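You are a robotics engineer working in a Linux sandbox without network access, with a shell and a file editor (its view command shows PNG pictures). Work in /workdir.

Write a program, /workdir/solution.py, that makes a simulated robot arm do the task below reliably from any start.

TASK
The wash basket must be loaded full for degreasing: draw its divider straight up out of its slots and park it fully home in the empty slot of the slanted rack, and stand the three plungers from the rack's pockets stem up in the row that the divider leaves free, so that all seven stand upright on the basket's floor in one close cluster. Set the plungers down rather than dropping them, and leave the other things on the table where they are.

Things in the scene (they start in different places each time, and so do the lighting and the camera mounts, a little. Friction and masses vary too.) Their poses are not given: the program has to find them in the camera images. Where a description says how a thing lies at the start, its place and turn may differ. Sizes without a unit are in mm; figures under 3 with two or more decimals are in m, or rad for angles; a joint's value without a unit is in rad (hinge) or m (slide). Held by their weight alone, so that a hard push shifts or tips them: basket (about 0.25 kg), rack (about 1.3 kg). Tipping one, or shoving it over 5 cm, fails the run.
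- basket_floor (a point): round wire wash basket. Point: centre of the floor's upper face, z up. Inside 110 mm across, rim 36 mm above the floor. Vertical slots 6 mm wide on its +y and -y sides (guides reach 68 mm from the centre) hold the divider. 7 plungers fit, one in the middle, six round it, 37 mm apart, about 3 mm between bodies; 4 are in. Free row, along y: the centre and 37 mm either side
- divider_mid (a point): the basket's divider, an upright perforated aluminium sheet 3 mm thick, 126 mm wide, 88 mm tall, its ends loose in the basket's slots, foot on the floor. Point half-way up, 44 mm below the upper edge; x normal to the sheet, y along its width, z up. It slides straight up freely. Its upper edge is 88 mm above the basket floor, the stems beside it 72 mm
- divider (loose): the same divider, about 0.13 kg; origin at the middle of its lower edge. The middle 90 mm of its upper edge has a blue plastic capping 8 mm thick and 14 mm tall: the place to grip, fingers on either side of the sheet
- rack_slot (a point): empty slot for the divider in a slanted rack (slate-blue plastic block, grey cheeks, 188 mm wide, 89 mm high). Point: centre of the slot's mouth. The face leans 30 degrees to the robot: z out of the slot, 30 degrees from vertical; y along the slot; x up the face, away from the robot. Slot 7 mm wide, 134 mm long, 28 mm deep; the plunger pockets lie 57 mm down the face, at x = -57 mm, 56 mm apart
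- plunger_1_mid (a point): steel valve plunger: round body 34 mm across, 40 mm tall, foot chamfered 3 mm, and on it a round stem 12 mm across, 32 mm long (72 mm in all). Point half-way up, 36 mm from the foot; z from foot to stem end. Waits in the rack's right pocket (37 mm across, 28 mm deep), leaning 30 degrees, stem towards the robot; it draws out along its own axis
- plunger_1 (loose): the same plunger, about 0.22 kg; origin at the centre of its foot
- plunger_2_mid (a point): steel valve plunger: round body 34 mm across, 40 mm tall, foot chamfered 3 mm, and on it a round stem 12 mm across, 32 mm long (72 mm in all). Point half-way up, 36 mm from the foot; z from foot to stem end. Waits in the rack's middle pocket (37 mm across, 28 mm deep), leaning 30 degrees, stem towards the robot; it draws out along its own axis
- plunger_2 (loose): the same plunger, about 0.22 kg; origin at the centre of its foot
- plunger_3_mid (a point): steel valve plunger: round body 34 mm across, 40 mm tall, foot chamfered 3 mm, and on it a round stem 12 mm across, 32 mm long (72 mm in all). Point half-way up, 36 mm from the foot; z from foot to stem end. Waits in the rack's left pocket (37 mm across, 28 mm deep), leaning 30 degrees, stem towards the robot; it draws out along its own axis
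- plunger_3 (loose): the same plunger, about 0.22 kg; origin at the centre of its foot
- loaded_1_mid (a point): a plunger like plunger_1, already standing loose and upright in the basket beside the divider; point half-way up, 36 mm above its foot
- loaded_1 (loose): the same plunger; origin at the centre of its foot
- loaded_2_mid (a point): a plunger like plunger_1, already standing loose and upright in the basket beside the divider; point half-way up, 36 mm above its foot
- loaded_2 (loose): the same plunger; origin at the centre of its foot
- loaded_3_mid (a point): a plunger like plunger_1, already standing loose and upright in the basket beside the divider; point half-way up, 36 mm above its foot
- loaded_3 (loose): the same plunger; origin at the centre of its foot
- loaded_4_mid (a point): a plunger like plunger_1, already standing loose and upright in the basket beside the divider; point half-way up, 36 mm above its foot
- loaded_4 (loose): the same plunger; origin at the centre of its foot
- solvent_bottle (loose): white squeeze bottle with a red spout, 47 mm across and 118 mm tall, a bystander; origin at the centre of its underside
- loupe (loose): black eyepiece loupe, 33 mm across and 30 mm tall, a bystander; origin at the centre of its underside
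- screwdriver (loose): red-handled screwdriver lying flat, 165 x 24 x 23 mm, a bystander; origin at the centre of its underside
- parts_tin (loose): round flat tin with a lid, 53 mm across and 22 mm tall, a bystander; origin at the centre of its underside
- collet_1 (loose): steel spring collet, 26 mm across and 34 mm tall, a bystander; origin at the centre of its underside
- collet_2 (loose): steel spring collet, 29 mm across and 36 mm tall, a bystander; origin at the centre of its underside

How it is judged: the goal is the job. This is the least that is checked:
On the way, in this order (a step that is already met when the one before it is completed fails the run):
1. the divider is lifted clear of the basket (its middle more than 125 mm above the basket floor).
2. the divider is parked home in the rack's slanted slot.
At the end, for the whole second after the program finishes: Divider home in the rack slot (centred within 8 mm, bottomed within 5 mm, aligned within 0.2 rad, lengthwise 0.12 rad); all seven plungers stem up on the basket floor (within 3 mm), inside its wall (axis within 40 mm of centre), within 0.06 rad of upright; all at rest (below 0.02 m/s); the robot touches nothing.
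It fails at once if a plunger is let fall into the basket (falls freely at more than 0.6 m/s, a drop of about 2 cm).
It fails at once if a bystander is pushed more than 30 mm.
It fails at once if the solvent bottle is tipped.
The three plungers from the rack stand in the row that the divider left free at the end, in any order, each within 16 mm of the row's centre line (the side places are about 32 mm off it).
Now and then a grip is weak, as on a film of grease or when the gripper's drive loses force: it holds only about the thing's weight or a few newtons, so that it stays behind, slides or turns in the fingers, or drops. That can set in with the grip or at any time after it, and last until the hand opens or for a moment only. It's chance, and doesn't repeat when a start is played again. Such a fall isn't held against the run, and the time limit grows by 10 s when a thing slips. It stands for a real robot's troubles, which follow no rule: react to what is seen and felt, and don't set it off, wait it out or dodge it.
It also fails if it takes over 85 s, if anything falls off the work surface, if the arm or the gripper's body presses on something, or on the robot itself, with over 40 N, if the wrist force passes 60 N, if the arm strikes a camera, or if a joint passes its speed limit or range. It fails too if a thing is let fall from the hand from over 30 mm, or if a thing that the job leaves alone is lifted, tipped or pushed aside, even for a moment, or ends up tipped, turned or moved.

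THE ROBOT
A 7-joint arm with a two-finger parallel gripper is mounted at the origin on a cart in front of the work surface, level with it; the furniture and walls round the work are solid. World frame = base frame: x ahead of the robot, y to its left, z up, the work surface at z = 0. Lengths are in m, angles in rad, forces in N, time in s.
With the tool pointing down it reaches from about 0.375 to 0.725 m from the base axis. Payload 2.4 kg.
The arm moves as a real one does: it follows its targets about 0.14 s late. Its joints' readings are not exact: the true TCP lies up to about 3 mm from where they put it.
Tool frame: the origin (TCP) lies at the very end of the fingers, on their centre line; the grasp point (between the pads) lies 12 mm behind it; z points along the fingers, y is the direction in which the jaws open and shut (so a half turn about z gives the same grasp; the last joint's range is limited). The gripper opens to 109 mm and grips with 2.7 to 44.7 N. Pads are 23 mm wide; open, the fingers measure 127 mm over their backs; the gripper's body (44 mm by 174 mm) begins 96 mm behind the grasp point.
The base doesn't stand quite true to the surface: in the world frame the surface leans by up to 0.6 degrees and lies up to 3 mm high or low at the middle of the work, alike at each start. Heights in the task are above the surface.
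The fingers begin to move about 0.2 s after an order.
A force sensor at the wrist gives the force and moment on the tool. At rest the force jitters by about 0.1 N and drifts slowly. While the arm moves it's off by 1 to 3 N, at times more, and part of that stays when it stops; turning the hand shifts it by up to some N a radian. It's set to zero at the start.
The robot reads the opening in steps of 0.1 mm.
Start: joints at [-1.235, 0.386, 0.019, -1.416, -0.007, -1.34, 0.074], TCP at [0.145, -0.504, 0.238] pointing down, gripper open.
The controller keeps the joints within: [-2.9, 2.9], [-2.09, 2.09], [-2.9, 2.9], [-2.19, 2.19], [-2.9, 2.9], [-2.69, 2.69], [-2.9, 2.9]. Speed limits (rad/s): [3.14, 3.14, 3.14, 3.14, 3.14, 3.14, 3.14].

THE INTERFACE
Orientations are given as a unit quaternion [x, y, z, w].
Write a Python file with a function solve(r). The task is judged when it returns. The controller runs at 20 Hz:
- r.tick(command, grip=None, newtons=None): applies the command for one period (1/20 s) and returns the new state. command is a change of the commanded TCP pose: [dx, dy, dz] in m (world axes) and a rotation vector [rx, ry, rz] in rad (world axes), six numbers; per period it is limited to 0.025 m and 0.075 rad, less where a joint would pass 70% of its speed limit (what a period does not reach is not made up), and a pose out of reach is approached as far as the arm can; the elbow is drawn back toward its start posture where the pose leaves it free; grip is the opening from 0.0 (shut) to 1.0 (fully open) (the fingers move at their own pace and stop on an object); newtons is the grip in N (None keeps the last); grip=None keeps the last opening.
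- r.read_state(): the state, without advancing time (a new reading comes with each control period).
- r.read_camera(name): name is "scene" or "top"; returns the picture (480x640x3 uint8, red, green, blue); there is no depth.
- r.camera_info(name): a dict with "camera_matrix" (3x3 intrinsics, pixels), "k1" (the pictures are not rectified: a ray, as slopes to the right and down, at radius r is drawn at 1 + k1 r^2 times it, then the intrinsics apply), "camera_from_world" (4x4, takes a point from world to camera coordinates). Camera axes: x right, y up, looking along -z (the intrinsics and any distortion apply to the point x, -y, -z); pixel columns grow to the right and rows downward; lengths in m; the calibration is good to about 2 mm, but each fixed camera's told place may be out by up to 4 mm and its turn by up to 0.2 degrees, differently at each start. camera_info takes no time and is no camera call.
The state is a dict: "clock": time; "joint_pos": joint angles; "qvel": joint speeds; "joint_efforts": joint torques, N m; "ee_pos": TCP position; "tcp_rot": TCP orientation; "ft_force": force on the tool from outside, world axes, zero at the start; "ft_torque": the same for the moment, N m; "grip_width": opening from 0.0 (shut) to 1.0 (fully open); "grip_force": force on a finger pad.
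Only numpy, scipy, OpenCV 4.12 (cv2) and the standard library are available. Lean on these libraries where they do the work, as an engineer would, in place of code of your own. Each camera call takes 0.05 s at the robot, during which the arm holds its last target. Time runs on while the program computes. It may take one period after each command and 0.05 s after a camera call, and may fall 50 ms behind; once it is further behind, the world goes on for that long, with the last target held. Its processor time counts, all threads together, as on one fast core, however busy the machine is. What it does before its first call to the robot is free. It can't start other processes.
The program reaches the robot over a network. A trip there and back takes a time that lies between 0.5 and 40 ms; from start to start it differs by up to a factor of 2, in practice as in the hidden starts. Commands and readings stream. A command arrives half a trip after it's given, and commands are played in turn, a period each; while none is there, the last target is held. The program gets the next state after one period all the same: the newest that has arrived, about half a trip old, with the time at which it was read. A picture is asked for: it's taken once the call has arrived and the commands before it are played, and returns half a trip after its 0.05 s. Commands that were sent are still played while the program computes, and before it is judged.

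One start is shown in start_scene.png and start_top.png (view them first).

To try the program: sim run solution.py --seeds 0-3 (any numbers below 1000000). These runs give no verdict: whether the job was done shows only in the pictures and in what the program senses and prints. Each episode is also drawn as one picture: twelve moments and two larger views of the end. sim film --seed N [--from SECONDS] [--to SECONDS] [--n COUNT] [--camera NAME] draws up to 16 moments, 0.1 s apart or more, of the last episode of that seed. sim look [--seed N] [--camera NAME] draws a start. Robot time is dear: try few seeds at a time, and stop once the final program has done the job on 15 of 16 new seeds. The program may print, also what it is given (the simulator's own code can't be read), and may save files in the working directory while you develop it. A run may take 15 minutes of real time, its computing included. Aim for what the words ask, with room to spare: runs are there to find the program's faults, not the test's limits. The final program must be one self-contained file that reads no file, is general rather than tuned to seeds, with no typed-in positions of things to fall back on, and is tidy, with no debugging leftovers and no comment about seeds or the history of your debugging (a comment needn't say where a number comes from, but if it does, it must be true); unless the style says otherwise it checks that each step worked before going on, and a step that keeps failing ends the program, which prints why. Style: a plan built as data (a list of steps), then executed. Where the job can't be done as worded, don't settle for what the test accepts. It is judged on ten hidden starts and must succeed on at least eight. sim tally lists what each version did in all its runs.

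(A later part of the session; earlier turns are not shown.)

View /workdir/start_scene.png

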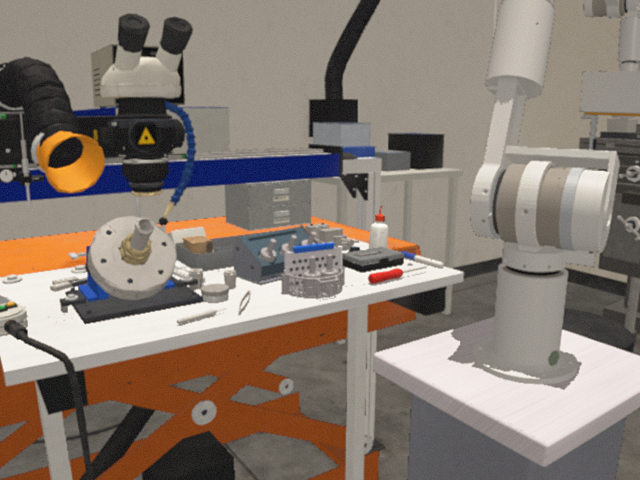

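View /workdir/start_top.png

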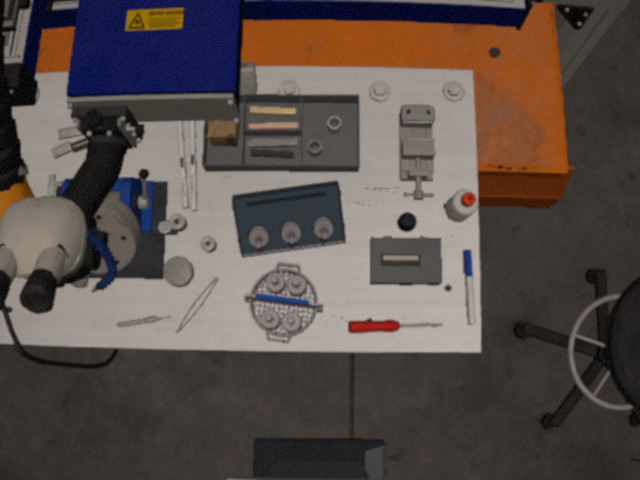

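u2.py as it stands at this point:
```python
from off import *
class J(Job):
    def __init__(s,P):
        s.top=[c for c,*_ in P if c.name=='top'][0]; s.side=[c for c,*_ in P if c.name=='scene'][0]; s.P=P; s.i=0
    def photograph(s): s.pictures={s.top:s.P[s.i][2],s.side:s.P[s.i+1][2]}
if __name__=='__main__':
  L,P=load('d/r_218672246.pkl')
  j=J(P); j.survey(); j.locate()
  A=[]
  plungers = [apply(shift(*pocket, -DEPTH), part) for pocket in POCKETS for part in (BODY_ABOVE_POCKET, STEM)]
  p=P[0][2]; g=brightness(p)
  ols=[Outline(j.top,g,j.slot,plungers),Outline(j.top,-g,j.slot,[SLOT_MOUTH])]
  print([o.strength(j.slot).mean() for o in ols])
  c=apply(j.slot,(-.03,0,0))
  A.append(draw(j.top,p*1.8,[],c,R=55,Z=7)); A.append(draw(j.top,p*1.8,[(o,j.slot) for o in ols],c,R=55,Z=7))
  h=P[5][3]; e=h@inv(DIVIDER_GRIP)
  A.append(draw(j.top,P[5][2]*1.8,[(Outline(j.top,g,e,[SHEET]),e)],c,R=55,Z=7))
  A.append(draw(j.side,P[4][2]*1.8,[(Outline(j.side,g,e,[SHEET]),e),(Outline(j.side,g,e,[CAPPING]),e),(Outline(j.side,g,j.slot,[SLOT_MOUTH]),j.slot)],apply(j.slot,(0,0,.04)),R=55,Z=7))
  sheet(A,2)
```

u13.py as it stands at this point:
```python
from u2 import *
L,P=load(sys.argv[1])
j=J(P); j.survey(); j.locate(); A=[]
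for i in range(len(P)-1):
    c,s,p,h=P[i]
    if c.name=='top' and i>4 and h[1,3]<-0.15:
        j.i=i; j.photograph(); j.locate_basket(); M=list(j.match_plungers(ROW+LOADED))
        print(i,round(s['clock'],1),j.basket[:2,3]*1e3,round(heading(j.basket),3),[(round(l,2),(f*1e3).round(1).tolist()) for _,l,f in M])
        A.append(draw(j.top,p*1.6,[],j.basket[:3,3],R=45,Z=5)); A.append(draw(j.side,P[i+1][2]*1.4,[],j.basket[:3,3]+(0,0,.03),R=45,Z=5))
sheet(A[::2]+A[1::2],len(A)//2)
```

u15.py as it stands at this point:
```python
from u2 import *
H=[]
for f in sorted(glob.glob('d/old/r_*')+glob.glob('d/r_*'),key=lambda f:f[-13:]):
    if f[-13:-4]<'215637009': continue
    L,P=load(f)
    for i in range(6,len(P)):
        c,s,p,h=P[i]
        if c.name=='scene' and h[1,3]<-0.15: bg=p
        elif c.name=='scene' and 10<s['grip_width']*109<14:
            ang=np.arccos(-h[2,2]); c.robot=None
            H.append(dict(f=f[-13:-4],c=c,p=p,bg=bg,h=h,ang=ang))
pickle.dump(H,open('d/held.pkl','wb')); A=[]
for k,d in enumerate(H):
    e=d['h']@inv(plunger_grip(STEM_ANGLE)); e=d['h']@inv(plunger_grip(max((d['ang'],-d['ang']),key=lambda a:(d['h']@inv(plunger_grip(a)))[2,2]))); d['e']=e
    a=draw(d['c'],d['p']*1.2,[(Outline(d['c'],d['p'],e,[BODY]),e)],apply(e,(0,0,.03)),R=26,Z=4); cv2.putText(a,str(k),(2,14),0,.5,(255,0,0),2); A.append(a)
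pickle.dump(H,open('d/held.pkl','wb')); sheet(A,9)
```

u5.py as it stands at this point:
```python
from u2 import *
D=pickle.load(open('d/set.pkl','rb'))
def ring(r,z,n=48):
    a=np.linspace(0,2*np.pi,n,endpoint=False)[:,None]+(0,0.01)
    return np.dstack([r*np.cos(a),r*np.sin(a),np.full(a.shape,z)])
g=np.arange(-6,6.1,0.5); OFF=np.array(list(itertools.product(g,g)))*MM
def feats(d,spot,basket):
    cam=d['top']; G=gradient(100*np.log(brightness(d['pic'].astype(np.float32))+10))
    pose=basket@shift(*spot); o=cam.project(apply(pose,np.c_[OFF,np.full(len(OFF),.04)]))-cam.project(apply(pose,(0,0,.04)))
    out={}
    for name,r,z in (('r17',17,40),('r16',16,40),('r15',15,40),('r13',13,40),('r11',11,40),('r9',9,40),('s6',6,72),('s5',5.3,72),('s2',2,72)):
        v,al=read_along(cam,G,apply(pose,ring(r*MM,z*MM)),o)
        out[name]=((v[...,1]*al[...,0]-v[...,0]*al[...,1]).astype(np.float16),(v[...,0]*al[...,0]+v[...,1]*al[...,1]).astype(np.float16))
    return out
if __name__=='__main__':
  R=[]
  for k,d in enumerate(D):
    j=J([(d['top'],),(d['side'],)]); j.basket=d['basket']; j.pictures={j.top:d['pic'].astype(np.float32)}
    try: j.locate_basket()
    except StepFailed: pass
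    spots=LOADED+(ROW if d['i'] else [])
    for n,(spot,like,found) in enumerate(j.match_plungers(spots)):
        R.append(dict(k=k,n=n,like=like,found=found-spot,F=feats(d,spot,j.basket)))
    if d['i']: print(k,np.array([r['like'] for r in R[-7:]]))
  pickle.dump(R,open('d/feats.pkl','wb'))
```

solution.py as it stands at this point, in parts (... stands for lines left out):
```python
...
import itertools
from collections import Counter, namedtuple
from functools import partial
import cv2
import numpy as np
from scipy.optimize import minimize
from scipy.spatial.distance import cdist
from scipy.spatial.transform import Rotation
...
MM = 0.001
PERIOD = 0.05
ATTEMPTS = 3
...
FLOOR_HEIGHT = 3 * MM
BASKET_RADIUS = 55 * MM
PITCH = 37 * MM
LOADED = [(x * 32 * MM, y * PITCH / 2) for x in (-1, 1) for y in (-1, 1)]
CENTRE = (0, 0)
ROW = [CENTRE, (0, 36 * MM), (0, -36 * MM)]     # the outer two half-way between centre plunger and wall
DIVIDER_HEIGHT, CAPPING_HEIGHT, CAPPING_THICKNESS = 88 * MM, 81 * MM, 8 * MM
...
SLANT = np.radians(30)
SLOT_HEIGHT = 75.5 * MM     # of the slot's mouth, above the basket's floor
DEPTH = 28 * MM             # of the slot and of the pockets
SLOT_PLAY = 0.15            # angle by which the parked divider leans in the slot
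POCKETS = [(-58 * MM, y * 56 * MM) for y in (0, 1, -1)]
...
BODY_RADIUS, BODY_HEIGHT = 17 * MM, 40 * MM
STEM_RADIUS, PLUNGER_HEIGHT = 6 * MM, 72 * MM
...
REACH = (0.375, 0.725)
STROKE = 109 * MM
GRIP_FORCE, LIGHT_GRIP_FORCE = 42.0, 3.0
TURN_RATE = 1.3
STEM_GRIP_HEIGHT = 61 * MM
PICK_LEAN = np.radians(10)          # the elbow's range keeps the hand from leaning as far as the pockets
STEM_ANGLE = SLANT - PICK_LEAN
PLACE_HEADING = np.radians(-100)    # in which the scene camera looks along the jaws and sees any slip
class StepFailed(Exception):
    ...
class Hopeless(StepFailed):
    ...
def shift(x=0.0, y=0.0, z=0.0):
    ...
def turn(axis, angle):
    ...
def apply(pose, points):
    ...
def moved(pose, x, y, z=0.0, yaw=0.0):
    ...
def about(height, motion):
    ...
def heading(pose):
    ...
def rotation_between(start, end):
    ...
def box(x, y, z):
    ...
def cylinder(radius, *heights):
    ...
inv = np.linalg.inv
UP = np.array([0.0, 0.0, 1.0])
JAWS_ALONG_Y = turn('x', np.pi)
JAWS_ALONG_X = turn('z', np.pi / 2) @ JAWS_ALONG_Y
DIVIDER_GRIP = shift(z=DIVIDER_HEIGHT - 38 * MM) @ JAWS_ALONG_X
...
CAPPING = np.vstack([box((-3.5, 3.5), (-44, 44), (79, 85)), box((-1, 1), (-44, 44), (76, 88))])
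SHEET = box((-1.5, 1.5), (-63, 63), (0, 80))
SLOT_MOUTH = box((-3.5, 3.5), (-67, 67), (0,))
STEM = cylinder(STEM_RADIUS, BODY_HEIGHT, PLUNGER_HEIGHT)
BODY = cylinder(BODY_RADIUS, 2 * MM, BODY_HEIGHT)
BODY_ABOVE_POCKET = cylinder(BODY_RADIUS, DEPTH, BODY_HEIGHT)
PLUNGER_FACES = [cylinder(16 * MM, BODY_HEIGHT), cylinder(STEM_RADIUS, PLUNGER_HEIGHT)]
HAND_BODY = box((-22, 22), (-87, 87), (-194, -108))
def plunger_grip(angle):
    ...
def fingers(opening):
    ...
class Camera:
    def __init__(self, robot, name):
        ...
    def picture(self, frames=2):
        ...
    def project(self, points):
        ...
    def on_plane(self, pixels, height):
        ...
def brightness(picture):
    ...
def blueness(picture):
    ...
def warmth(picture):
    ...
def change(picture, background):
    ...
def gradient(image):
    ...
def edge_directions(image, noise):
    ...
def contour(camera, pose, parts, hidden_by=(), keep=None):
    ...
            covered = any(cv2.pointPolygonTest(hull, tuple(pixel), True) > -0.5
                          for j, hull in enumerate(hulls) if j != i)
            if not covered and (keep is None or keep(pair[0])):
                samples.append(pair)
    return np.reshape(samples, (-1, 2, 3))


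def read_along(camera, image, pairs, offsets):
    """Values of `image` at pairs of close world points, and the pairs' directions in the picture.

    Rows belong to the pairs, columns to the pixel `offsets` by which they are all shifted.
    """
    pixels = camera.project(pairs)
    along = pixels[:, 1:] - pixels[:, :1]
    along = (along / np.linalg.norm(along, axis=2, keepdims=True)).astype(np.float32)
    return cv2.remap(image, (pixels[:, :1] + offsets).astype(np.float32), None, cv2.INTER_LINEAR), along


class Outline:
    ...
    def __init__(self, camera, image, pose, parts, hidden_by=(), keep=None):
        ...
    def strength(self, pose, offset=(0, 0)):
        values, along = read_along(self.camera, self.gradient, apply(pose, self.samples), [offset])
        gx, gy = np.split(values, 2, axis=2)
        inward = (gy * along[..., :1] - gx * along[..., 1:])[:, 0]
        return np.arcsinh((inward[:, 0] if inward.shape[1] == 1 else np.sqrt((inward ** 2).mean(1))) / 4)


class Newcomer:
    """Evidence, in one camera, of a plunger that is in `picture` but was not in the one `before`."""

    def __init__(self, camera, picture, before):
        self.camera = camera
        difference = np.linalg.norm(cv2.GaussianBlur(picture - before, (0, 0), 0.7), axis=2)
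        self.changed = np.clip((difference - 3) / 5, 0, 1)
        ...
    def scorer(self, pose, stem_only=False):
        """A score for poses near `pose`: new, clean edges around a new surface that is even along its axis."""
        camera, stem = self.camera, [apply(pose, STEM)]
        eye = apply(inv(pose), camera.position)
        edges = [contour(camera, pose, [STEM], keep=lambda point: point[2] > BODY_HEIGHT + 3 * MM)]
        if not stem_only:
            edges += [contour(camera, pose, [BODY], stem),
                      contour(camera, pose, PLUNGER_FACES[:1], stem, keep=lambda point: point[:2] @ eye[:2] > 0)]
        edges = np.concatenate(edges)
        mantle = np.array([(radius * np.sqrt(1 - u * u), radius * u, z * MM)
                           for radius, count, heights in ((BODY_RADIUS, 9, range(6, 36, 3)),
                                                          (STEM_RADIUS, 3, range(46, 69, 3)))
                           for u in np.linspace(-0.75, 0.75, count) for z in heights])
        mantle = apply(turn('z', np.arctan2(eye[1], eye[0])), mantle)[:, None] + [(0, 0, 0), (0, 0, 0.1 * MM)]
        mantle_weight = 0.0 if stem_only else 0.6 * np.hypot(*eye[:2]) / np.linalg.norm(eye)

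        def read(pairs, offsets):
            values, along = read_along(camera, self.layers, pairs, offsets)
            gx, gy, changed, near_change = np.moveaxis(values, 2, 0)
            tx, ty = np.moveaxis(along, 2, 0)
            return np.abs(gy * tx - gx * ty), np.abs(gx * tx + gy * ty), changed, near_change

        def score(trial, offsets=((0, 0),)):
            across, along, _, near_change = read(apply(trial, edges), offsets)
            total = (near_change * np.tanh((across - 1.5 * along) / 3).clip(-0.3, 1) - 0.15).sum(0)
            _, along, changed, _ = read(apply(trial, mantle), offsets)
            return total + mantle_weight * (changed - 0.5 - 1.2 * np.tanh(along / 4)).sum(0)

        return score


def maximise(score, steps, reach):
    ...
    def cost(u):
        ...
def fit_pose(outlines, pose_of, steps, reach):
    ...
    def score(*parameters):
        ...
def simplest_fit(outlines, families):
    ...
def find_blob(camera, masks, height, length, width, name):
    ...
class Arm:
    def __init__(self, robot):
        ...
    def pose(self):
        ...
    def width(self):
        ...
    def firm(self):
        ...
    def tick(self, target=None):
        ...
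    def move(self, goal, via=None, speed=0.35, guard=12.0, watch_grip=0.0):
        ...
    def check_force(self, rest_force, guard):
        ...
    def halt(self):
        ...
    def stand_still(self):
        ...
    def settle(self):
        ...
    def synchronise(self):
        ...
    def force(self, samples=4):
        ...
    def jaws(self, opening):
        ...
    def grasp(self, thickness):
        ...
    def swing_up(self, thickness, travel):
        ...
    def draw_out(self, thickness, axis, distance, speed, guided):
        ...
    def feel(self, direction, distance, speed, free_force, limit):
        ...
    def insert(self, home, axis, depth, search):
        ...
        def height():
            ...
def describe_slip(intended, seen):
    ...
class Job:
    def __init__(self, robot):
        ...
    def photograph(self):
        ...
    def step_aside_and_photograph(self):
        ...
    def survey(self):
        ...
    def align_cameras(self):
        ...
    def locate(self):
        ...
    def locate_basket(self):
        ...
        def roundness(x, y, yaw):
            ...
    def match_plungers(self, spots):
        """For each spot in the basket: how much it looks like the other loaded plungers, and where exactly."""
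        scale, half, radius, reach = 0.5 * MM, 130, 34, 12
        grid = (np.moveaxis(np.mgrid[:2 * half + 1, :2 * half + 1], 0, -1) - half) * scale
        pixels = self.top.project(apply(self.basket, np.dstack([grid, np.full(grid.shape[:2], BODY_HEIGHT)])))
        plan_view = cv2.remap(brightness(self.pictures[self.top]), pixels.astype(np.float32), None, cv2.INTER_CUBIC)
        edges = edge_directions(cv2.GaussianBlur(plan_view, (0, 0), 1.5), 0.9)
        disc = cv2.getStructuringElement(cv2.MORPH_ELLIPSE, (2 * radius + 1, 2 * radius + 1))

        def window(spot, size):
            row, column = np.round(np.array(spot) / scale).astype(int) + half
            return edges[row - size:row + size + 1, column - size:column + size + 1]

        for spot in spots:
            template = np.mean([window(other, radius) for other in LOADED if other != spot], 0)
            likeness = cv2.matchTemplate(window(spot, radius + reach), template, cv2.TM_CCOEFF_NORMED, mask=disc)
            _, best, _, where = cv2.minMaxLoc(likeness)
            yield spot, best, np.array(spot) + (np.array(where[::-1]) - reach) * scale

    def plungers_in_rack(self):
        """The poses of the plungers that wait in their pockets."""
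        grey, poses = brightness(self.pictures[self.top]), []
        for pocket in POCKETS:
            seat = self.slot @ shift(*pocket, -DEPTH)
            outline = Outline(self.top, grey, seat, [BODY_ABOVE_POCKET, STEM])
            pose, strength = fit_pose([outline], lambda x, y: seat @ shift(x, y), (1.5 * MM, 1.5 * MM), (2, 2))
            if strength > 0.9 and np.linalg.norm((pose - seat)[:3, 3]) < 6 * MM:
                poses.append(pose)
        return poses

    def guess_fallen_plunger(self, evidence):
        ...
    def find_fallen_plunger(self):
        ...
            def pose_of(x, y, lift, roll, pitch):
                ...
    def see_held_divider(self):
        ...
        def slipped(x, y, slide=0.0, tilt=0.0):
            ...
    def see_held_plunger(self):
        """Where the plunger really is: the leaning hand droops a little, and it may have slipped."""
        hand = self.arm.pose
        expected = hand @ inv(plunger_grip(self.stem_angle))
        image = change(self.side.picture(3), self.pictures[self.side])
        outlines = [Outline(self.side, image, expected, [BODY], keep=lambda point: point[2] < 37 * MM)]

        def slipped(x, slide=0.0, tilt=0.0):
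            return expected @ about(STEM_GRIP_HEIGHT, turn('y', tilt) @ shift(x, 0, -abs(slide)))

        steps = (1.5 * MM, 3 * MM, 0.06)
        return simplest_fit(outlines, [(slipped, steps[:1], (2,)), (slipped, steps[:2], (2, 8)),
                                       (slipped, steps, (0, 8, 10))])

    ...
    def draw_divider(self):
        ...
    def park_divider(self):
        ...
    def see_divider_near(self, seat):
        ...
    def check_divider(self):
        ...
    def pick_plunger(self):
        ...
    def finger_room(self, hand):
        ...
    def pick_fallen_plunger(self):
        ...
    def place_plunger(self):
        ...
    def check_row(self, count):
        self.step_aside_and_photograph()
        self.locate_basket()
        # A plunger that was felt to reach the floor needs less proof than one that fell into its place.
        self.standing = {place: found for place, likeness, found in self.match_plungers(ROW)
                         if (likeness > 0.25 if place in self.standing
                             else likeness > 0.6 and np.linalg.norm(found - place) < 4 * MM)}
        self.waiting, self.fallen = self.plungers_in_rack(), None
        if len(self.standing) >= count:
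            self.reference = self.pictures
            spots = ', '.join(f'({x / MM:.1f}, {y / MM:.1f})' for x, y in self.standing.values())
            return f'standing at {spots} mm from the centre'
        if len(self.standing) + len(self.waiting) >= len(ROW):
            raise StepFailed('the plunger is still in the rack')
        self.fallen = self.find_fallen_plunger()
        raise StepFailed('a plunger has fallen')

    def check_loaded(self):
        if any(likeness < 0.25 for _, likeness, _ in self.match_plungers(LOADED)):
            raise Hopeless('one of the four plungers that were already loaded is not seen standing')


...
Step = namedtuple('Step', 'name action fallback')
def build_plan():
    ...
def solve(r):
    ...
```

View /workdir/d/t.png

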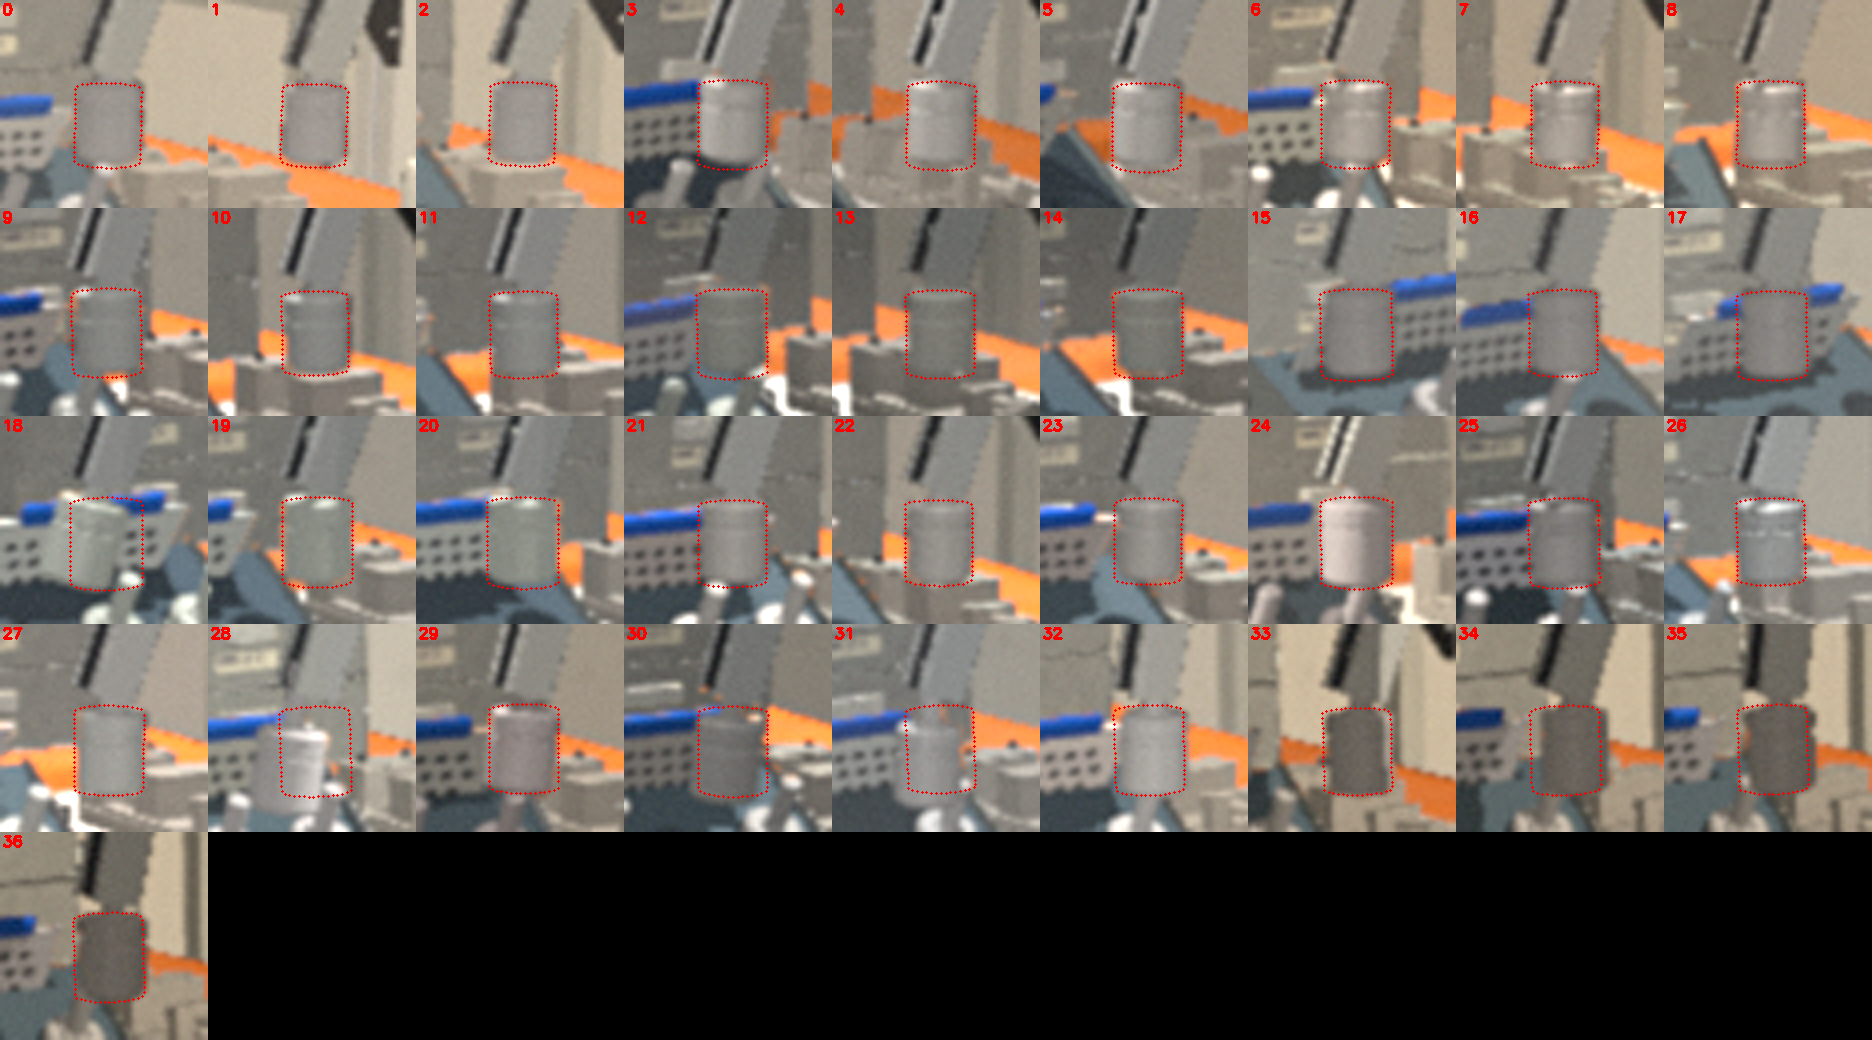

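```bash
cd /workdir && cat > u16.py <<'E'
from u2 import *
np.set_printoptions(precision=1)
H=pickle.load(open('d/held.pkl','rb'))
class Mantle:
    def __init__(s,camera,picture,pose,k,w):
        s.camera,s.gradient,s.k,s.w=camera,gradient(cv2.GaussianBlur(picture,(0,0),.6)),k,w
        eye=apply(inv(pose),camera.position)
        pts=[(BODY_RADIUS*np.sqrt(1-u*u),BODY_RADIUS*u,z*MM) for u in np.linspace(-.8,.8,7) for z in range(6,36,4)]
        s.samples=apply(turn('z',np.arctan2(eye[1],eye[0])),pts)[:,None]+[(0,0,0),(0,0,.1*MM)]
    def strength(s,pose):
        v,al=read_along(s.camera,s.gradient,apply(pose,s.samples),[(0,0)]); gx,gy=np.split(v,2,axis=2)
        return -s.w*np.tanh(np.linalg.norm(gx*al[...,:1]+gy*al[...,1:],axis=2)[:,0]/s.k)
def run(d,mode):
    c,e=d['c'],d['e']; keep=lambda p:p[2]<37*MM; ols=[]
    if 'c' in mode: ols.append(Outline(c,change(d['p'],d['bg']),e,[BODY],keep=keep))
    if 'e' in mode: ols.append(Outline(c,d['p'],e,[BODY],keep=keep))
    if 'm' in mode: ols.append(Mantle(c,d['p'],e,6,4))
    if 'M' in mode: ols.append(Mantle(c,d['p'],e,6,8))
    def slipped(x, slide=0.0, tilt=0.0): return e @ about(STEM_GRIP_HEIGHT, turn('y', tilt) @ shift(x, 0, -abs(slide)))
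    steps = (1.5 * MM, 3 * MM, 0.06); out=[]
    for fam in [(slipped, steps[:1], (2,)), (slipped, steps[:2], (2, 8)),(slipped, steps, (0, 8, 10))]:
        p,s=fit_pose(ols,*fam); q=inv(e)@p; out.append((s,q[0,3]*1e3,q[2,3]*1e3,np.arctan2(q[0,2],q[2,2])))
    return np.array(out)
for k,d in enumerate(H):
    t=''
    for mode in ('c','ce','cm','cem','ceM'):
        o=run(d,mode); t+='| x%4.1f +%.2f +%.2f (%5.1f %5.1f %5.2f) '%(o[0,1],o[1,0]-o[0,0],o[2,0]-o[0,0],*o[2,1:])
    print('%2d'%k,t)
E
python3 u16.py
```

```text
 0 | x 0.4 +-0.00 +0.10 (  2.0  -0.0 -0.07) | x 0.7 +0.00 +0.05 (  1.6   0.0 -0.04) | x 0.1 +0.00 +0.00 ( -0.1  -0.0 -0.00) | x 0.6 +0.00 +0.00 (  0.5  -0.0 -0.00) | x 0.3 +0.00 +0.00 (  0.6   0.0 -0.01) 
 1 | x 0.4 +-0.00 +-0.00 (  0.3  -0.0  0.00) | x 0.4 +-0.00 +0.00 (  0.5  -0.0 -0.00) | x 0.7 +-0.00 +0.00 (  0.6  -0.0  0.00) | x 0.7 +-0.00 +0.00 (  0.3  -0.0  0.01) | x 0.8 +0.00 +0.00 (  0.8  -0.0  0.00) 
 2 | x 1.0 +-0.00 +0.02 (  2.1   0.0 -0.04) | x 0.7 +-0.00 +0.00 (  0.5  -0.0  0.00) | x 1.3 +-0.00 +-0.01 (  2.0   0.0 -0.03) | x 1.0 +-0.00 +0.00 (  0.5  -0.0  0.02) | x 1.3 +-0.00 +-0.00 (  1.2  -0.0 -0.00) 
 3 | x 1.8 +0.00 +-0.09 (  2.4   0.0 -0.04) | x 1.8 +0.00 +-0.00 (  1.5  -0.1  0.01) | x 1.8 +0.00 +0.02 (  1.1  -0.0  0.02) | x 1.8 +0.00 +-0.01 (  1.6   0.0 -0.01) | x 1.8 +0.00 +0.03 (  1.3  -0.0  0.02) 
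 4 | x 1.3 +0.00 +0.02 (  1.9  -0.0 -0.02) | x 1.3 +0.00 +0.02 (  2.0   0.0 -0.02) | x 0.9 +-0.00 +0.01 (  1.7   0.0 -0.02) | x 1.2 +0.00 +0.01 (  1.8   0.0 -0.02) | x 0.9 +-0.00 +0.01 (  2.0   0.0 -0.02) 
 5 | x 0.6 +-0.00 +0.01 (  0.8  -0.0 -0.01) | x 0.5 +0.01 +0.04 (  0.9  -3.4 -0.02) | x 0.6 +0.01 +0.02 (  0.7  -0.4 -0.01) | x 0.5 +0.00 +0.00 (  0.6  -0.5 -0.00) | x 0.5 +0.02 +0.02 (  0.4  -0.5  0.00) 
 6 | x 0.1 +0.00 +0.02 ( -0.3  -0.0  0.03) | x 0.1 +0.00 +0.00 (  0.1  -0.2  0.00) | x 0.1 +0.00 +0.07 ( -0.6  -0.1  0.06) | x 0.1 +-0.00 +0.04 ( -1.1  -0.8  0.07) | x 0.1 +-0.01 +-0.01 (  0.0  -0.0  0.00) 
 7 | x 1.3 +0.00 +0.04 (  0.1  -0.1  0.04) | x 0.6 +0.00 +0.03 ( -0.1  -0.1  0.04) | x 0.2 +-0.00 +0.09 ( -0.5  -0.1  0.06) | x 0.1 +0.00 +0.06 ( -0.6  -0.1  0.07) | x 0.0 +-0.00 +0.01 ( -0.3  -0.0  0.00) 
 8 | x 0.4 +-0.00 +-0.00 (  0.5  -0.0 -0.00) | x 0.3 +-0.00 +-0.00 (  0.5  -0.0 -0.00) | x-0.6 +0.00 +0.01 (  0.3  -0.0 -0.02) | x-0.6 +-0.00 +-0.00 ( -0.1  -0.0 -0.00) | x-0.6 +0.00 +-0.01 ( -0.8  -0.0  0.01) 
 9 | x 1.3 +-0.00 +-0.01 (  2.1   0.0 -0.03) | x 2.3 +0.00 +0.01 (  3.0   0.1 -0.05) | x 1.2 +0.00 +0.00 (  2.0   0.0 -0.03) | x 2.3 +0.00 +0.01 (  2.9   0.1 -0.05) | x 1.4 +-0.00 +0.02 (  2.4   0.0 -0.05) 
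10 | x 2.3 +0.00 +0.02 (  1.7  -0.1  0.02) | x 2.3 +0.00 +0.02 (  1.7  -0.0  0.02) | x 3.0 +0.00 +0.02 (  1.5  -0.2  0.06) | x 2.7 +0.00 +0.01 (  1.8  -0.1  0.04) | x 3.0 +0.00 +0.01 (  1.6  -0.2  0.05) 
11 | x 2.0 +0.00 +0.03 (  0.9  -0.1  0.05) | x 2.0 +0.00 +0.03 (  1.3  -0.1  0.04) | x 1.6 +-0.00 +0.00 (  2.0   0.0 -0.02) | x 1.9 +-0.00 +-0.01 (  2.0  -0.0 -0.01) | x 1.7 +0.00 +0.00 (  1.8  -0.1 -0.01) 
12 | x 0.6 +-0.00 +0.07 ( -0.4  -0.0  0.04) | x 0.7 +-0.00 +0.09 ( -1.7  -0.1  0.10) | x 0.4 +0.00 +0.01 ( -0.0  -0.0  0.02) | x 0.6 +0.00 +0.04 ( -1.6  -0.0  0.07) | x 0.6 +0.00 +0.03 ( -1.4  -0.0  0.04) 
13 | x 0.4 +-0.00 +0.00 (  1.2   0.0 -0.02) | x 0.0 +-0.00 +-0.00 ( -0.1  -0.0  0.00) | x 0.6 +0.00 +0.01 (  1.1  -0.1 -0.01) | x 0.6 +0.00 +0.01 (  1.1  -0.0 -0.01) | x 0.7 +0.00 +0.01 (  1.0  -0.1 -0.01) 
14 | x 1.9 +-0.00 +-0.01 (  2.6   0.1 -0.04) | x 1.8 +-0.00 +0.00 (  2.0   0.0 -0.02) | x 1.0 +0.00 +0.00 (  0.7  -0.1  0.01) | x 1.0 +0.00 +0.00 (  0.8  -0.0  0.01) | x 0.9 +0.00 +0.00 (  0.9  -0.1  0.01) 
15 | x 2.4 +0.35 +0.35 (  1.7  -3.3 -0.04) | x 2.4 +0.19 +0.23 (  3.2  -3.3 -0.05) | x 2.4 +0.00 +-0.02 (  2.8  -0.3 -0.05) | x 2.4 +-0.00 +-0.01 (  3.0  -3.2 -0.05) | x 2.4 +-0.00 +-0.04 (  2.8   0.1 -0.04) 
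16 | x 1.5 +0.00 +-0.00 (  1.3   0.0 -0.00) | x 2.4 +0.00 +0.07 ( -0.0  -0.0  0.03) | x 1.5 +0.00 +0.09 ( -0.5  -0.2  0.09) | x 0.6 +-0.00 +0.09 ( -0.9  -0.2  0.10) | x 0.6 +-0.00 +0.14 ( -0.8  -0.2  0.09) 
17 | x 1.9 +0.26 +0.26 (  3.3  -4.6 -0.05) | x 2.3 +0.06 +0.09 (  3.7  -4.9 -0.06) | x 2.3 +0.00 +0.06 (  0.3  -0.2  0.07) | x 2.3 +0.00 +0.02 ( -0.2  -0.2  0.09) | x 2.3 +0.00 +0.04 (  1.3  -0.1  0.04) 
18 | x-0.4 +0.00 +1.99 (-16.1   1.7  0.26) | x-8.7 +-0.00 +0.61 (-17.6   1.9  0.30) | x-0.8 +-0.00 +1.37 (-16.4   2.2  0.28) | x-11.1 +-0.12 +0.59 (-17.4   2.5  0.30) | x-9.5 +-0.60 +0.72 (-17.7   2.6  0.31) 
19 | x-0.6 +-0.00 +0.04 ( -1.6   0.0  0.03) | x-0.2 +0.00 +-0.01 ( -0.6   0.0  0.01) | x-0.2 +0.00 +0.00 ( -0.8   0.0  0.01) | x-0.2 +-0.00 +-0.00 ( -0.2  -0.0  0.00) | x-0.2 +-0.00 +-0.01 ( -0.2  -0.0  0.00) 
20 | x 1.1 +0.00 +0.05 ( -0.0  -0.1  0.05) | x 1.1 +-0.00 +0.03 (  0.7  -0.0  0.02) | x 0.9 +0.00 +0.05 ( -0.1  -0.1  0.05) | x 1.1 +0.00 +0.03 ( -0.1  -0.1  0.05) | x 0.9 +0.00 +0.05 (  0.1  -0.1  0.04) 
21 | x 0.7 +0.13 +0.17 (  0.9  -1.2 -0.03) | x 0.6 +0.01 +-0.00 (  0.7  -0.0 -0.00) | x 1.5 +0.07 +0.07 (  0.5  -1.0 -0.00) | x 1.6 +-0.00 +0.00 (  1.9   0.0 -0.01) | x 1.6 +-0.00 +0.01 (  2.1  -0.4 -0.02) 
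22 | x 0.3 +0.00 +0.00 (  0.3  -0.0 -0.00) | x 0.4 +-0.00 +-0.00 (  0.3  -0.0  0.00) | x 0.2 +0.00 +0.00 (  0.2  -0.0  0.01) | x 0.4 +0.00 +0.01 (  0.3  -0.0  0.01) | x 0.8 +0.03 +0.04 (  0.3  -1.5  0.01) 
23 | x 1.9 +0.00 +0.00 (  1.0  -0.1  0.03) | x 1.9 +-0.00 +-0.00 (  1.9  -0.0  0.00) | x 1.4 +0.00 +0.02 (  0.4  -0.1  0.04) | x 1.9 +-0.00 +-0.00 (  1.8  -0.0  0.01) | x 1.9 +-0.00 +0.00 (  1.3  -0.0  0.01) 
24 | x 0.6 +-0.00 +0.01 (  0.3  -0.0  0.01) | x 0.6 +-0.00 +0.01 (  0.4  -0.0  0.01) | x 0.5 +-0.00 +0.05 ( -0.6  -0.0  0.05) | x 0.5 +-0.00 +0.02 (  0.2  -0.1  0.02) | x 0.4 +-0.00 +0.07 ( -0.5  -0.0  0.05) 
25 | x 1.4 +-0.01 +0.07 (  0.8  -0.1  0.03) | x 1.3 +-0.00 +0.04 (  0.9  -0.0  0.02) | x 1.2 +0.00 +-0.01 (  0.9  -0.2 -0.01) | x 1.2 +-0.00 +0.02 (  0.8  -0.0  0.03) | x 1.2 +0.00 +0.02 (  1.0  -0.0  0.02) 
26 | x-1.1 +-0.00 +0.12 ( -2.4  -0.0  0.09) | x 0.2 +-0.00 +0.03 ( -0.9  -0.0  0.04) | x-0.9 +-0.00 +0.03 ( -1.4   0.0  0.03) | x-0.8 +0.00 +0.03 ( -1.6  -0.0  0.05) | x-0.9 +-0.00 +0.02 ( -1.2   0.0  0.02) 
27 | x 0.8 +-0.00 +0.00 (  0.6  -0.0  0.01) | x 1.0 +-0.00 +-0.00 (  1.1  -0.0 -0.01) | x 0.7 +-0.00 +0.00 (  0.6   0.0 -0.00) | x 0.8 +-0.00 +0.00 (  0.7  -0.0  0.01) | x 0.7 +-0.00 +0.00 (  0.7  -0.0 -0.00) 
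28 | x 2.2 +0.61 +1.69 (-17.8  -4.8  0.19) | x 2.4 +0.48 +1.17 (-17.8  -4.9  0.18) | x 1.9 +0.37 +1.41 (-17.6  -4.6  0.19) | x 2.0 +0.37 +1.17 (-18.3  -7.1  0.19) | x 1.9 +0.50 +1.52 (-20.5  -6.0  0.30) 
29 | x-1.4 +0.06 +0.13 ( -2.2  -1.0  0.04) | x-1.6 +0.00 +0.16 ( -4.0  -0.7  0.13) | x-1.4 +0.00 +0.08 ( -2.4  -0.5  0.05) | x-1.6 +-0.00 +0.09 ( -2.6  -0.4  0.06) | x-1.4 +-0.00 +0.16 ( -4.0  -0.8  0.11) 
30 | x-1.3 +0.24 +0.38 ( -5.6  -2.4  0.09) | x-1.6 +0.21 +0.36 ( -5.3  -2.5  0.09) | x-1.7 +0.17 +0.33 ( -5.5  -2.3  0.09) | x-3.7 +0.16 +0.29 ( -5.3  -2.5  0.08) | x-3.7 +0.18 +0.35 ( -5.2  -2.4  0.08) 
31 | x-5.4 +0.89 +1.02 ( -9.0  -6.3  0.14) | x-4.9 +0.65 +0.74 ( -8.8  -6.5  0.13) | x-6.5 +0.59 +0.67 ( -8.5  -6.5  0.07) | x-6.9 +0.55 +0.60 ( -8.8  -7.2  0.12) | x-6.9 +0.69 +0.78 ( -9.3  -6.9  0.08) 
32 | x 3.1 +-0.00 +-0.00 (  3.4   0.0 -0.03) | x 3.0 +0.00 +0.00 (  2.7  -0.1  0.02) | x 2.9 +-0.00 +0.01 (  2.4  -0.1  0.03) | x 2.9 +-0.00 +0.01 (  2.7  -0.1  0.02) | x 2.9 +-0.00 +0.02 (  2.3  -0.1  0.03) 
33 | x 1.6 +0.00 +0.02 (  2.8   0.0 -0.04) | x 1.5 +0.00 +-0.00 (  2.4   0.0 -0.04) | x 2.3 +-0.00 +-0.00 (  2.2   0.0 -0.01) | x 1.6 +0.00 +-0.01 (  2.3   0.0 -0.03) | x 1.8 +0.00 +-0.04 (  2.6   0.1 -0.04) 
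34 | x 7.6 +0.00 +0.38 (-29.1  -6.8  0.42) | x 6.2 +-0.00 +-0.02 (  7.9   0.5 -0.12) | x 7.0 +-0.00 +0.02 (  7.6   0.3 -0.05) | x 5.4 +0.00 +0.02 (  6.8   0.2 -0.04) | x 5.2 +0.00 +0.02 (  6.8   0.2 -0.05) 
35 | x 4.4 +-0.00 +0.08 (  6.9   0.4 -0.09) | x 4.3 +0.00 +0.04 (  5.9   0.3 -0.08) | x 4.5 +-0.00 +-0.07 (  7.0   0.4 -0.11) | x 4.4 +-0.00 +0.03 (  5.2   0.1 -0.03) | x 4.6 +-0.00 +-0.08 (  5.9   0.3 -0.10) 
36 | x 2.9 +-0.00 +0.04 (  1.1  -0.2  0.07) | x 2.3 +0.00 +0.03 (  1.0  -0.2  0.06) | x 2.7 +0.00 +0.02 (  2.3  -0.1  0.02) | x 2.4 +0.00 +0.03 (  1.1  -0.2  0.05) | x 2.4 +-0.00 +0.04 (  1.3  -0.1  0.05)
```

```bash
cd /workdir && cat > u17.py <<'E'
from u2 import *
from u5 import D
R=pickle.load(open('d/feats.pkl','rb')); lying={70,73,93,94,95,98,99,100}
lab={(r['k'],r['n']):'P' if r['n']<4 or r['like']>0.8 or (r['k'],r['n'])==(103,5) else ('L' if r['k'] in lying else 'E') for r in R}
L,P=load('d/r_219309578.pkl'); j=J(P); j.survey(); j.locate()
for i,row in ((6,'EEE'),(9,'PEE'),(12,'PPE'),(15,'PPE')):
    for n,c in enumerate('PPPP'+row): lab[len(D),n]=c
    D.append(dict(i=i,top=j.top,side=j.side,pic=P[i][2],divider=j.divider))
V={}
scale, half = 0.5*MM,140
for k,d in enumerate(D):
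    if not d['i']: continue
    j=J([(d['top'],),(d['side'],)]); j.pictures={j.top:d['pic'].astype(np.float32)}; j.basket=d['divider']; j.locate_basket()
    grid = (np.moveaxis(np.mgrid[:2 * half + 1, :2 * half + 1], 0, -1) - half) * scale
    pixels = j.top.project(apply(j.basket, np.dstack([grid, np.full(grid.shape[:2], BODY_HEIGHT)])))
    V[k]=cv2.remap(brightness(j.pictures[j.top]), pixels.astype(np.float32), None, cv2.INTER_CUBIC)
def test(mix,radius=34,reach=20,noise=.9,r0=16.5,sig=1.5,mode='max'):
    out={'P':[],'E':[],'L':[],'loaded':[]}
    rr=np.hypot(*np.mgrid[-radius:radius+1,-radius:radius+1]).astype(np.float32)*.5
    ideal=edge_directions(cv2.GaussianBlur(40*np.clip(r0+.5-rr,0,1),(0,0),2.5),noise)
    disc = cv2.getStructuringElement(cv2.MORPH_ELLIPSE, (2 * radius + 1, 2 * radius + 1))
    for k,v in V.items():
        edges=edge_directions(cv2.GaussianBlur(v,(0,0),sig),noise)
        def window(spot, size):
            row, column = np.round(np.array(spot) / scale).astype(int) + half
            return edges[row - size:row + size + 1, column - size:column + size + 1]
        for n,spot in enumerate(LOADED+ROW):
            t=np.mean([window(o, radius) for o in LOADED if o != spot], 0)*(1-mix)+mix*ideal
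            l=cv2.matchTemplate(window(spot, radius + reach), t.astype(np.float32), cv2.TM_CCOEFF_NORMED, mask=disc).max()
            out['loaded' if n<4 else lab[k,n]].append((round(float(l),2),k))
    print(mix,radius,noise,r0,*[f'{k}: {sorted(v)[:4] if k in("P","loaded") else sorted(v)[-2:]}' for k,v in out.items()])
for mix in (0,.3,.5,1): test(mix)
test(.5,36); test(.5,36,noise=.5); test(.5,34,noise=.5); test(.5,34,noise=.5,r0=16); test(.5,34,noise=.3,sig=2.2)
E
python3 u17.py
```

```text
0 34 0.9 16.5 P: [(0.22, 127), (0.26, 126), (0.49, 127), (0.53, 126)] E: [(0.27, 78), (0.28, 79)] L: [(0.32, 95), (0.35, 73)] loaded: [(0.21, 126), (0.27, 127), (0.3, 127), (0.33, 122)]
0.3 34 0.9 16.5 P: [(0.24, 126), (0.28, 127), (0.54, 127), (0.57, 126)] E: [(0.27, 78), (0.27, 79)] L: [(0.38, 73), (0.38, 95)] loaded: [(0.27, 127), (0.33, 126), (0.35, 126), (0.36, 126)]
0.5 34 0.9 16.5 P: [(0.25, 126), (0.29, 127), (0.53, 127), (0.55, 126)] E: [(0.25, 103), (0.26, 78)] L: [(0.39, 93), (0.39, 94)] loaded: [(0.25, 127), (0.34, 126), (0.35, 126), (0.37, 126)]
1 34 0.9 16.5 P: [(0.22, 126), (0.29, 127), (0.34, 52), (0.34, 53)] E: [(0.24, 31), (0.24, 103)] L: [(0.36, 93), (0.39, 70)] loaded: [(0.21, 51), (0.25, 70), (0.25, 127), (0.27, 69)]
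0.5 36 0.9 16.5 P: [(0.23, 126), (0.28, 127), (0.52, 127), (0.53, 126)] E: [(0.24, 79), (0.26, 103)] L: [(0.36, 94), (0.38, 93)] loaded: [(0.27, 127), (0.35, 126), (0.35, 126), (0.37, 124)]
0.5 36 0.5 16.5 P: [(0.24, 127), (0.25, 126), (0.49, 127), (0.5, 126)] E: [(0.24, 78), (0.24, 79)] L: [(0.34, 94), (0.35, 93)] loaded: [(0.26, 127), (0.33, 126), (0.34, 126), (0.35, 125)]
0.5 34 0.5 16.5 P: [(0.25, 127), (0.27, 126), (0.5, 127), (0.51, 126)] E: [(0.26, 78), (0.26, 79)] L: [(0.37, 94), (0.37, 95)] loaded: [(0.24, 127), (0.34, 126), (0.34, 126), (0.37, 125)]
0.5 34 0.5 16 P: [(0.26, 127), (0.28, 126), (0.51, 127), (0.52, 90)] E: [(0.26, 78), (0.26, 79)] L: [(0.39, 95), (0.4, 94)] loaded: [(0.24, 127), (0.34, 126), (0.36, 125), (0.36, 126)]
0.5 34 0.3 16.5 P: [(0.25, 127), (0.26, 126), (0.49, 127), (0.5, 126)] E: [(0.26, 78), (0.26, 79)] L: [(0.35, 94), (0.35, 95)] loaded: [(0.22, 127), (0.32, 126), (0.34, 125), (0.35, 125)]
```

```bash
cd /workdir && python3 - <<'E'
s=open('solution.py').read()
def rep(a,b):
    global s
    assert s.count(a)==1,a
    s=s.replace(a,b)
def between(a,b,new):
    global s
    i=s.index(a); j=s.index(b,i); s=s[:i]+new+s[j:]
rep('''def read_along(camera''','''def mantle(camera, pose, radius, count, heights):
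    """Pairs of close points, one above the other, in `count` lines over the near side of a cylinder at `pose`."""
    eye = apply(inv(pose), camera.position)
    points = [(radius * np.sqrt(1 - u * u), radius * u, z * MM)
              for u in np.linspace(-0.75, 0.75, count) for z in heights]
    return apply(turn('z', np.arctan2(eye[1], eye[0])), points)[:, None] + [(0, 0, 0), (0, 0, 0.1 * MM)]


def read_along(camera''')
rep('''class Newcomer:''','''class Evenness:
    """How even a picture's colour is along a plunger's body at nearby poses; it is fitted like an `Outline`."""

    def __init__(self, camera, picture, pose):
        self.camera, self.gradient = camera, gradient(cv2.GaussianBlur(picture, (0, 0), 0.6))
        self.samples = mantle(camera, pose, BODY_RADIUS, 7, range(6, 36, 4))

    def strength(self, pose):
        values, along = read_along(self.camera, self.gradient, apply(pose, self.samples), [(0, 0)])
        gx, gy = np.split(values, 2, axis=2)
        return -4 * np.tanh(np.linalg.norm(gx * along[..., :1] + gy * along[..., 1:], axis=2)[:, 0] / 6)


class Newcomer:''')
between("        mantle = np.array([(radius","        mantle_weight","""        surface = np.concatenate([mantle(camera, pose, BODY_RADIUS, 9, range(6, 36, 3)),
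                                  mantle(camera, pose, STEM_RADIUS, 3, range(46, 69, 3))])
""")
s=s.replace("mantle_weight","surface_weight"); rep("read(apply(trial, mantle), offsets)","read(apply(trial, surface), offsets)")
rep('''        image = change(self.side.picture(3), self.pictures[self.side])
        outlines = [Outline(self.side, image, expected, [BODY], keep=lambda point: point[2] < 37 * MM)]
''','''        picture = self.side.picture(3)
        outlines = [Outline(self.side, change(picture, self.pictures[self.side]), expected, [BODY],
                            keep=lambda point: point[2] < 37 * MM),
                    Evenness(self.side, picture, expected)]
''')
rep("scale, half, radius, reach = 0.5 * MM, 130, 34, 12","scale, half, radius, reach = 0.5 * MM, 130, 34, 20")
rep('''    def plungers_in_rack(self):''','''    def least_likeness(self):
        """The likeness that any standing plunger reaches in this light; patchy shadow lowers it."""
        return 0.4 * np.median([likeness for _, likeness, _ in self.match_plungers(LOADED)])

    def plungers_in_rack(self):''')
between("        # A plunger that was felt","        self.waiting, self.fallen = self.plungers_in_rack(), None","""        # A plunger that was felt to reach the floor needs less proof than one that fell into its place.
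        least = self.least_likeness()
        for place, likeness, found in self.match_plungers(ROW):
            if likeness > 0.6 and (place in self.standing or np.linalg.norm(found - place) < 4 * MM):
                self.standing[place] = found
            elif likeness < least:
                self.standing.pop(place, None)
""")
rep("        if any(likeness < 0.25 for _, likeness, _ in self.match_plungers(LOADED)):","        if min(likeness for _, likeness, _ in self.match_plungers(LOADED)) < self.least_likeness():")
open('solution.py','w').write(s)
E
awk 'length>120{print FILENAME": "FNR}' solution.py
cat > u18.py <<'E'
from u2 import *
class A_: pass
H=pickle.load(open('d/held.pkl','rb'))
for k,d in enumerate(H):
    j=J([(d['c'],),(d['c'],)]) if False else J.__new__(J); j.side=d['c']; j.side.picture=lambda *a:d['p']; j.pictures={j.side:d['bg']}; j.arm=A_(); j.arm.pose=d['h']
    j.stem_angle=max((d['ang'],-d['ang']),key=lambda a:(d['h']@inv(plunger_grip(a)))[2,2])
    q=inv(d['e'])@j.see_held_plunger(); print(k,(q[:3,3]*1e3).round(1)[[0,2]],round(np.arctan2(q[0,2],q[2,2]),2),end='; ')
print()
from u5 import D
for k,d in enumerate(D):
    if not d['i']: continue
    j=J([(d['top'],),(d['side'],)]); j.pictures={j.top:d['pic'].astype(np.float32)}; j.basket=d['divider']; j.locate_basket()
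    le=j.least_likeness(); lo=min(l for _,l,_ in j.match_plungers(LOADED)); row=[l for _,l,_ in j.match_plungers(ROW)]
    if lo<le*1.5 or any(le<l<.6 for l in row): print(k,round(le,2),round(lo,2),np.array(row))
E
python3 u18.py; python3 u13.py d/r_219309578.pkl
```

```text
0 [0.3 0. ] -0.0; 1 [0.8 0. ] 0.0; 2 [1.3 0. ] 0.0; 3 [1.8 0. ] 0.0; 4 [ 1.3 -0. ] 0.0; 5 [0.5 0. ] -0.0; 6 [0.1 0. ] 0.0; 7 [0.2 0. ] 0.0; 8 [0.4 0. ] 0.0; 9 [ 1.2 -0. ] 0.0; 10 [2.2 0. ] 0.0; 11 [1.9 0. ] -0.0; 12 [0.4 0. ] -0.0; 13 [1.2 0. ] 0.0; 14 [1.5 0. ] 0.0; 15 [2.4 0. ] -0.0; 16 [1.1 0. ] -0.0; 17 [2.3 0. ] 0.0; 18 [-16.1   2.1] 0.26; 19 [-0.3  0. ] -0.0; 20 [1.1 0. ] 0.0; 21 [1.3 0. ] 0.0; 22 [ 0.3 -0. ] 0.0; 23 [ 1.5 -0. ] -0.0; 24 [0.6 0. ] -0.0; 25 [1.2 0. ] -0.0; 26 [-0.2  0. ] -0.0; 27 [ 1. -0.] 0.0; 28 [-17.5  -4.6] 0.18; 29 [-1.  0.] 0.0; 30 [-5.7 -2.3] 0.09; 31 [-6.9 -6.7] 0.0; 32 [3. 0.] -0.0; 33 [2.1 0. ] -0.0; 34 [ 6.9 -0. ] -0.0; 35 [4.4 0. ] -0.0; 36 [ 2.9 -0. ] -0.0; 
73 0.28 0.69 [0.35 0.24 0.17]
93 0.27 0.65 [0.32 0.16 0.2 ]
94 0.25 0.59 [0.3  0.18 0.2 ]
95 0.26 0.65 [0.32 0.1  0.22]
6 18.7 [448.84  16.89] 0.133 [(0.12, [-3.5, 6.5]), (0.11, [-3.0, 29.5]), (0.14, [4.5, -38.0]), (0.36, [-32.5, -18.0]), (0.36, [-32.5, 18.0]), (0.53, [30.5, -19.0]), (0.41, [33.0, 17.5])]
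9 33.7 [447.36  19.16] 0.107 [(0.69, [0.0, 1.0]), (0.14, [-10.0, 41.5]), (0.09, [6.0, -36.0]), (0.35, [-31.5, -19.0]), (0.51, [-33.5, 18.0]), (0.55, [32.0, -17.5]), (0.34, [32.0, 18.5])]
12 53.0 [447.11  16.93] 0.142 [(0.53, [1.0, -7.5]), (0.25, [-2.5, 26.0]), (0.14, [-10.0, -38.0]), (0.21, [-40.0, -14.5]), (0.48, [-35.5, 18.5]), (0.33, [35.0, -18.0]), (0.33, [35.0, 18.5])]
15 69.7 [446.94  16.99] 0.148 [(0.49, [0.5, -8.0]), (0.22, [-8.0, 45.5]), (0.16, [-10.0, -38.5]), (0.27, [-32.5, -16.0]), (0.47, [-35.0, 18.5]), (0.35, [34.5, -18.5]), (0.3, [29.5, 16.0])]
```

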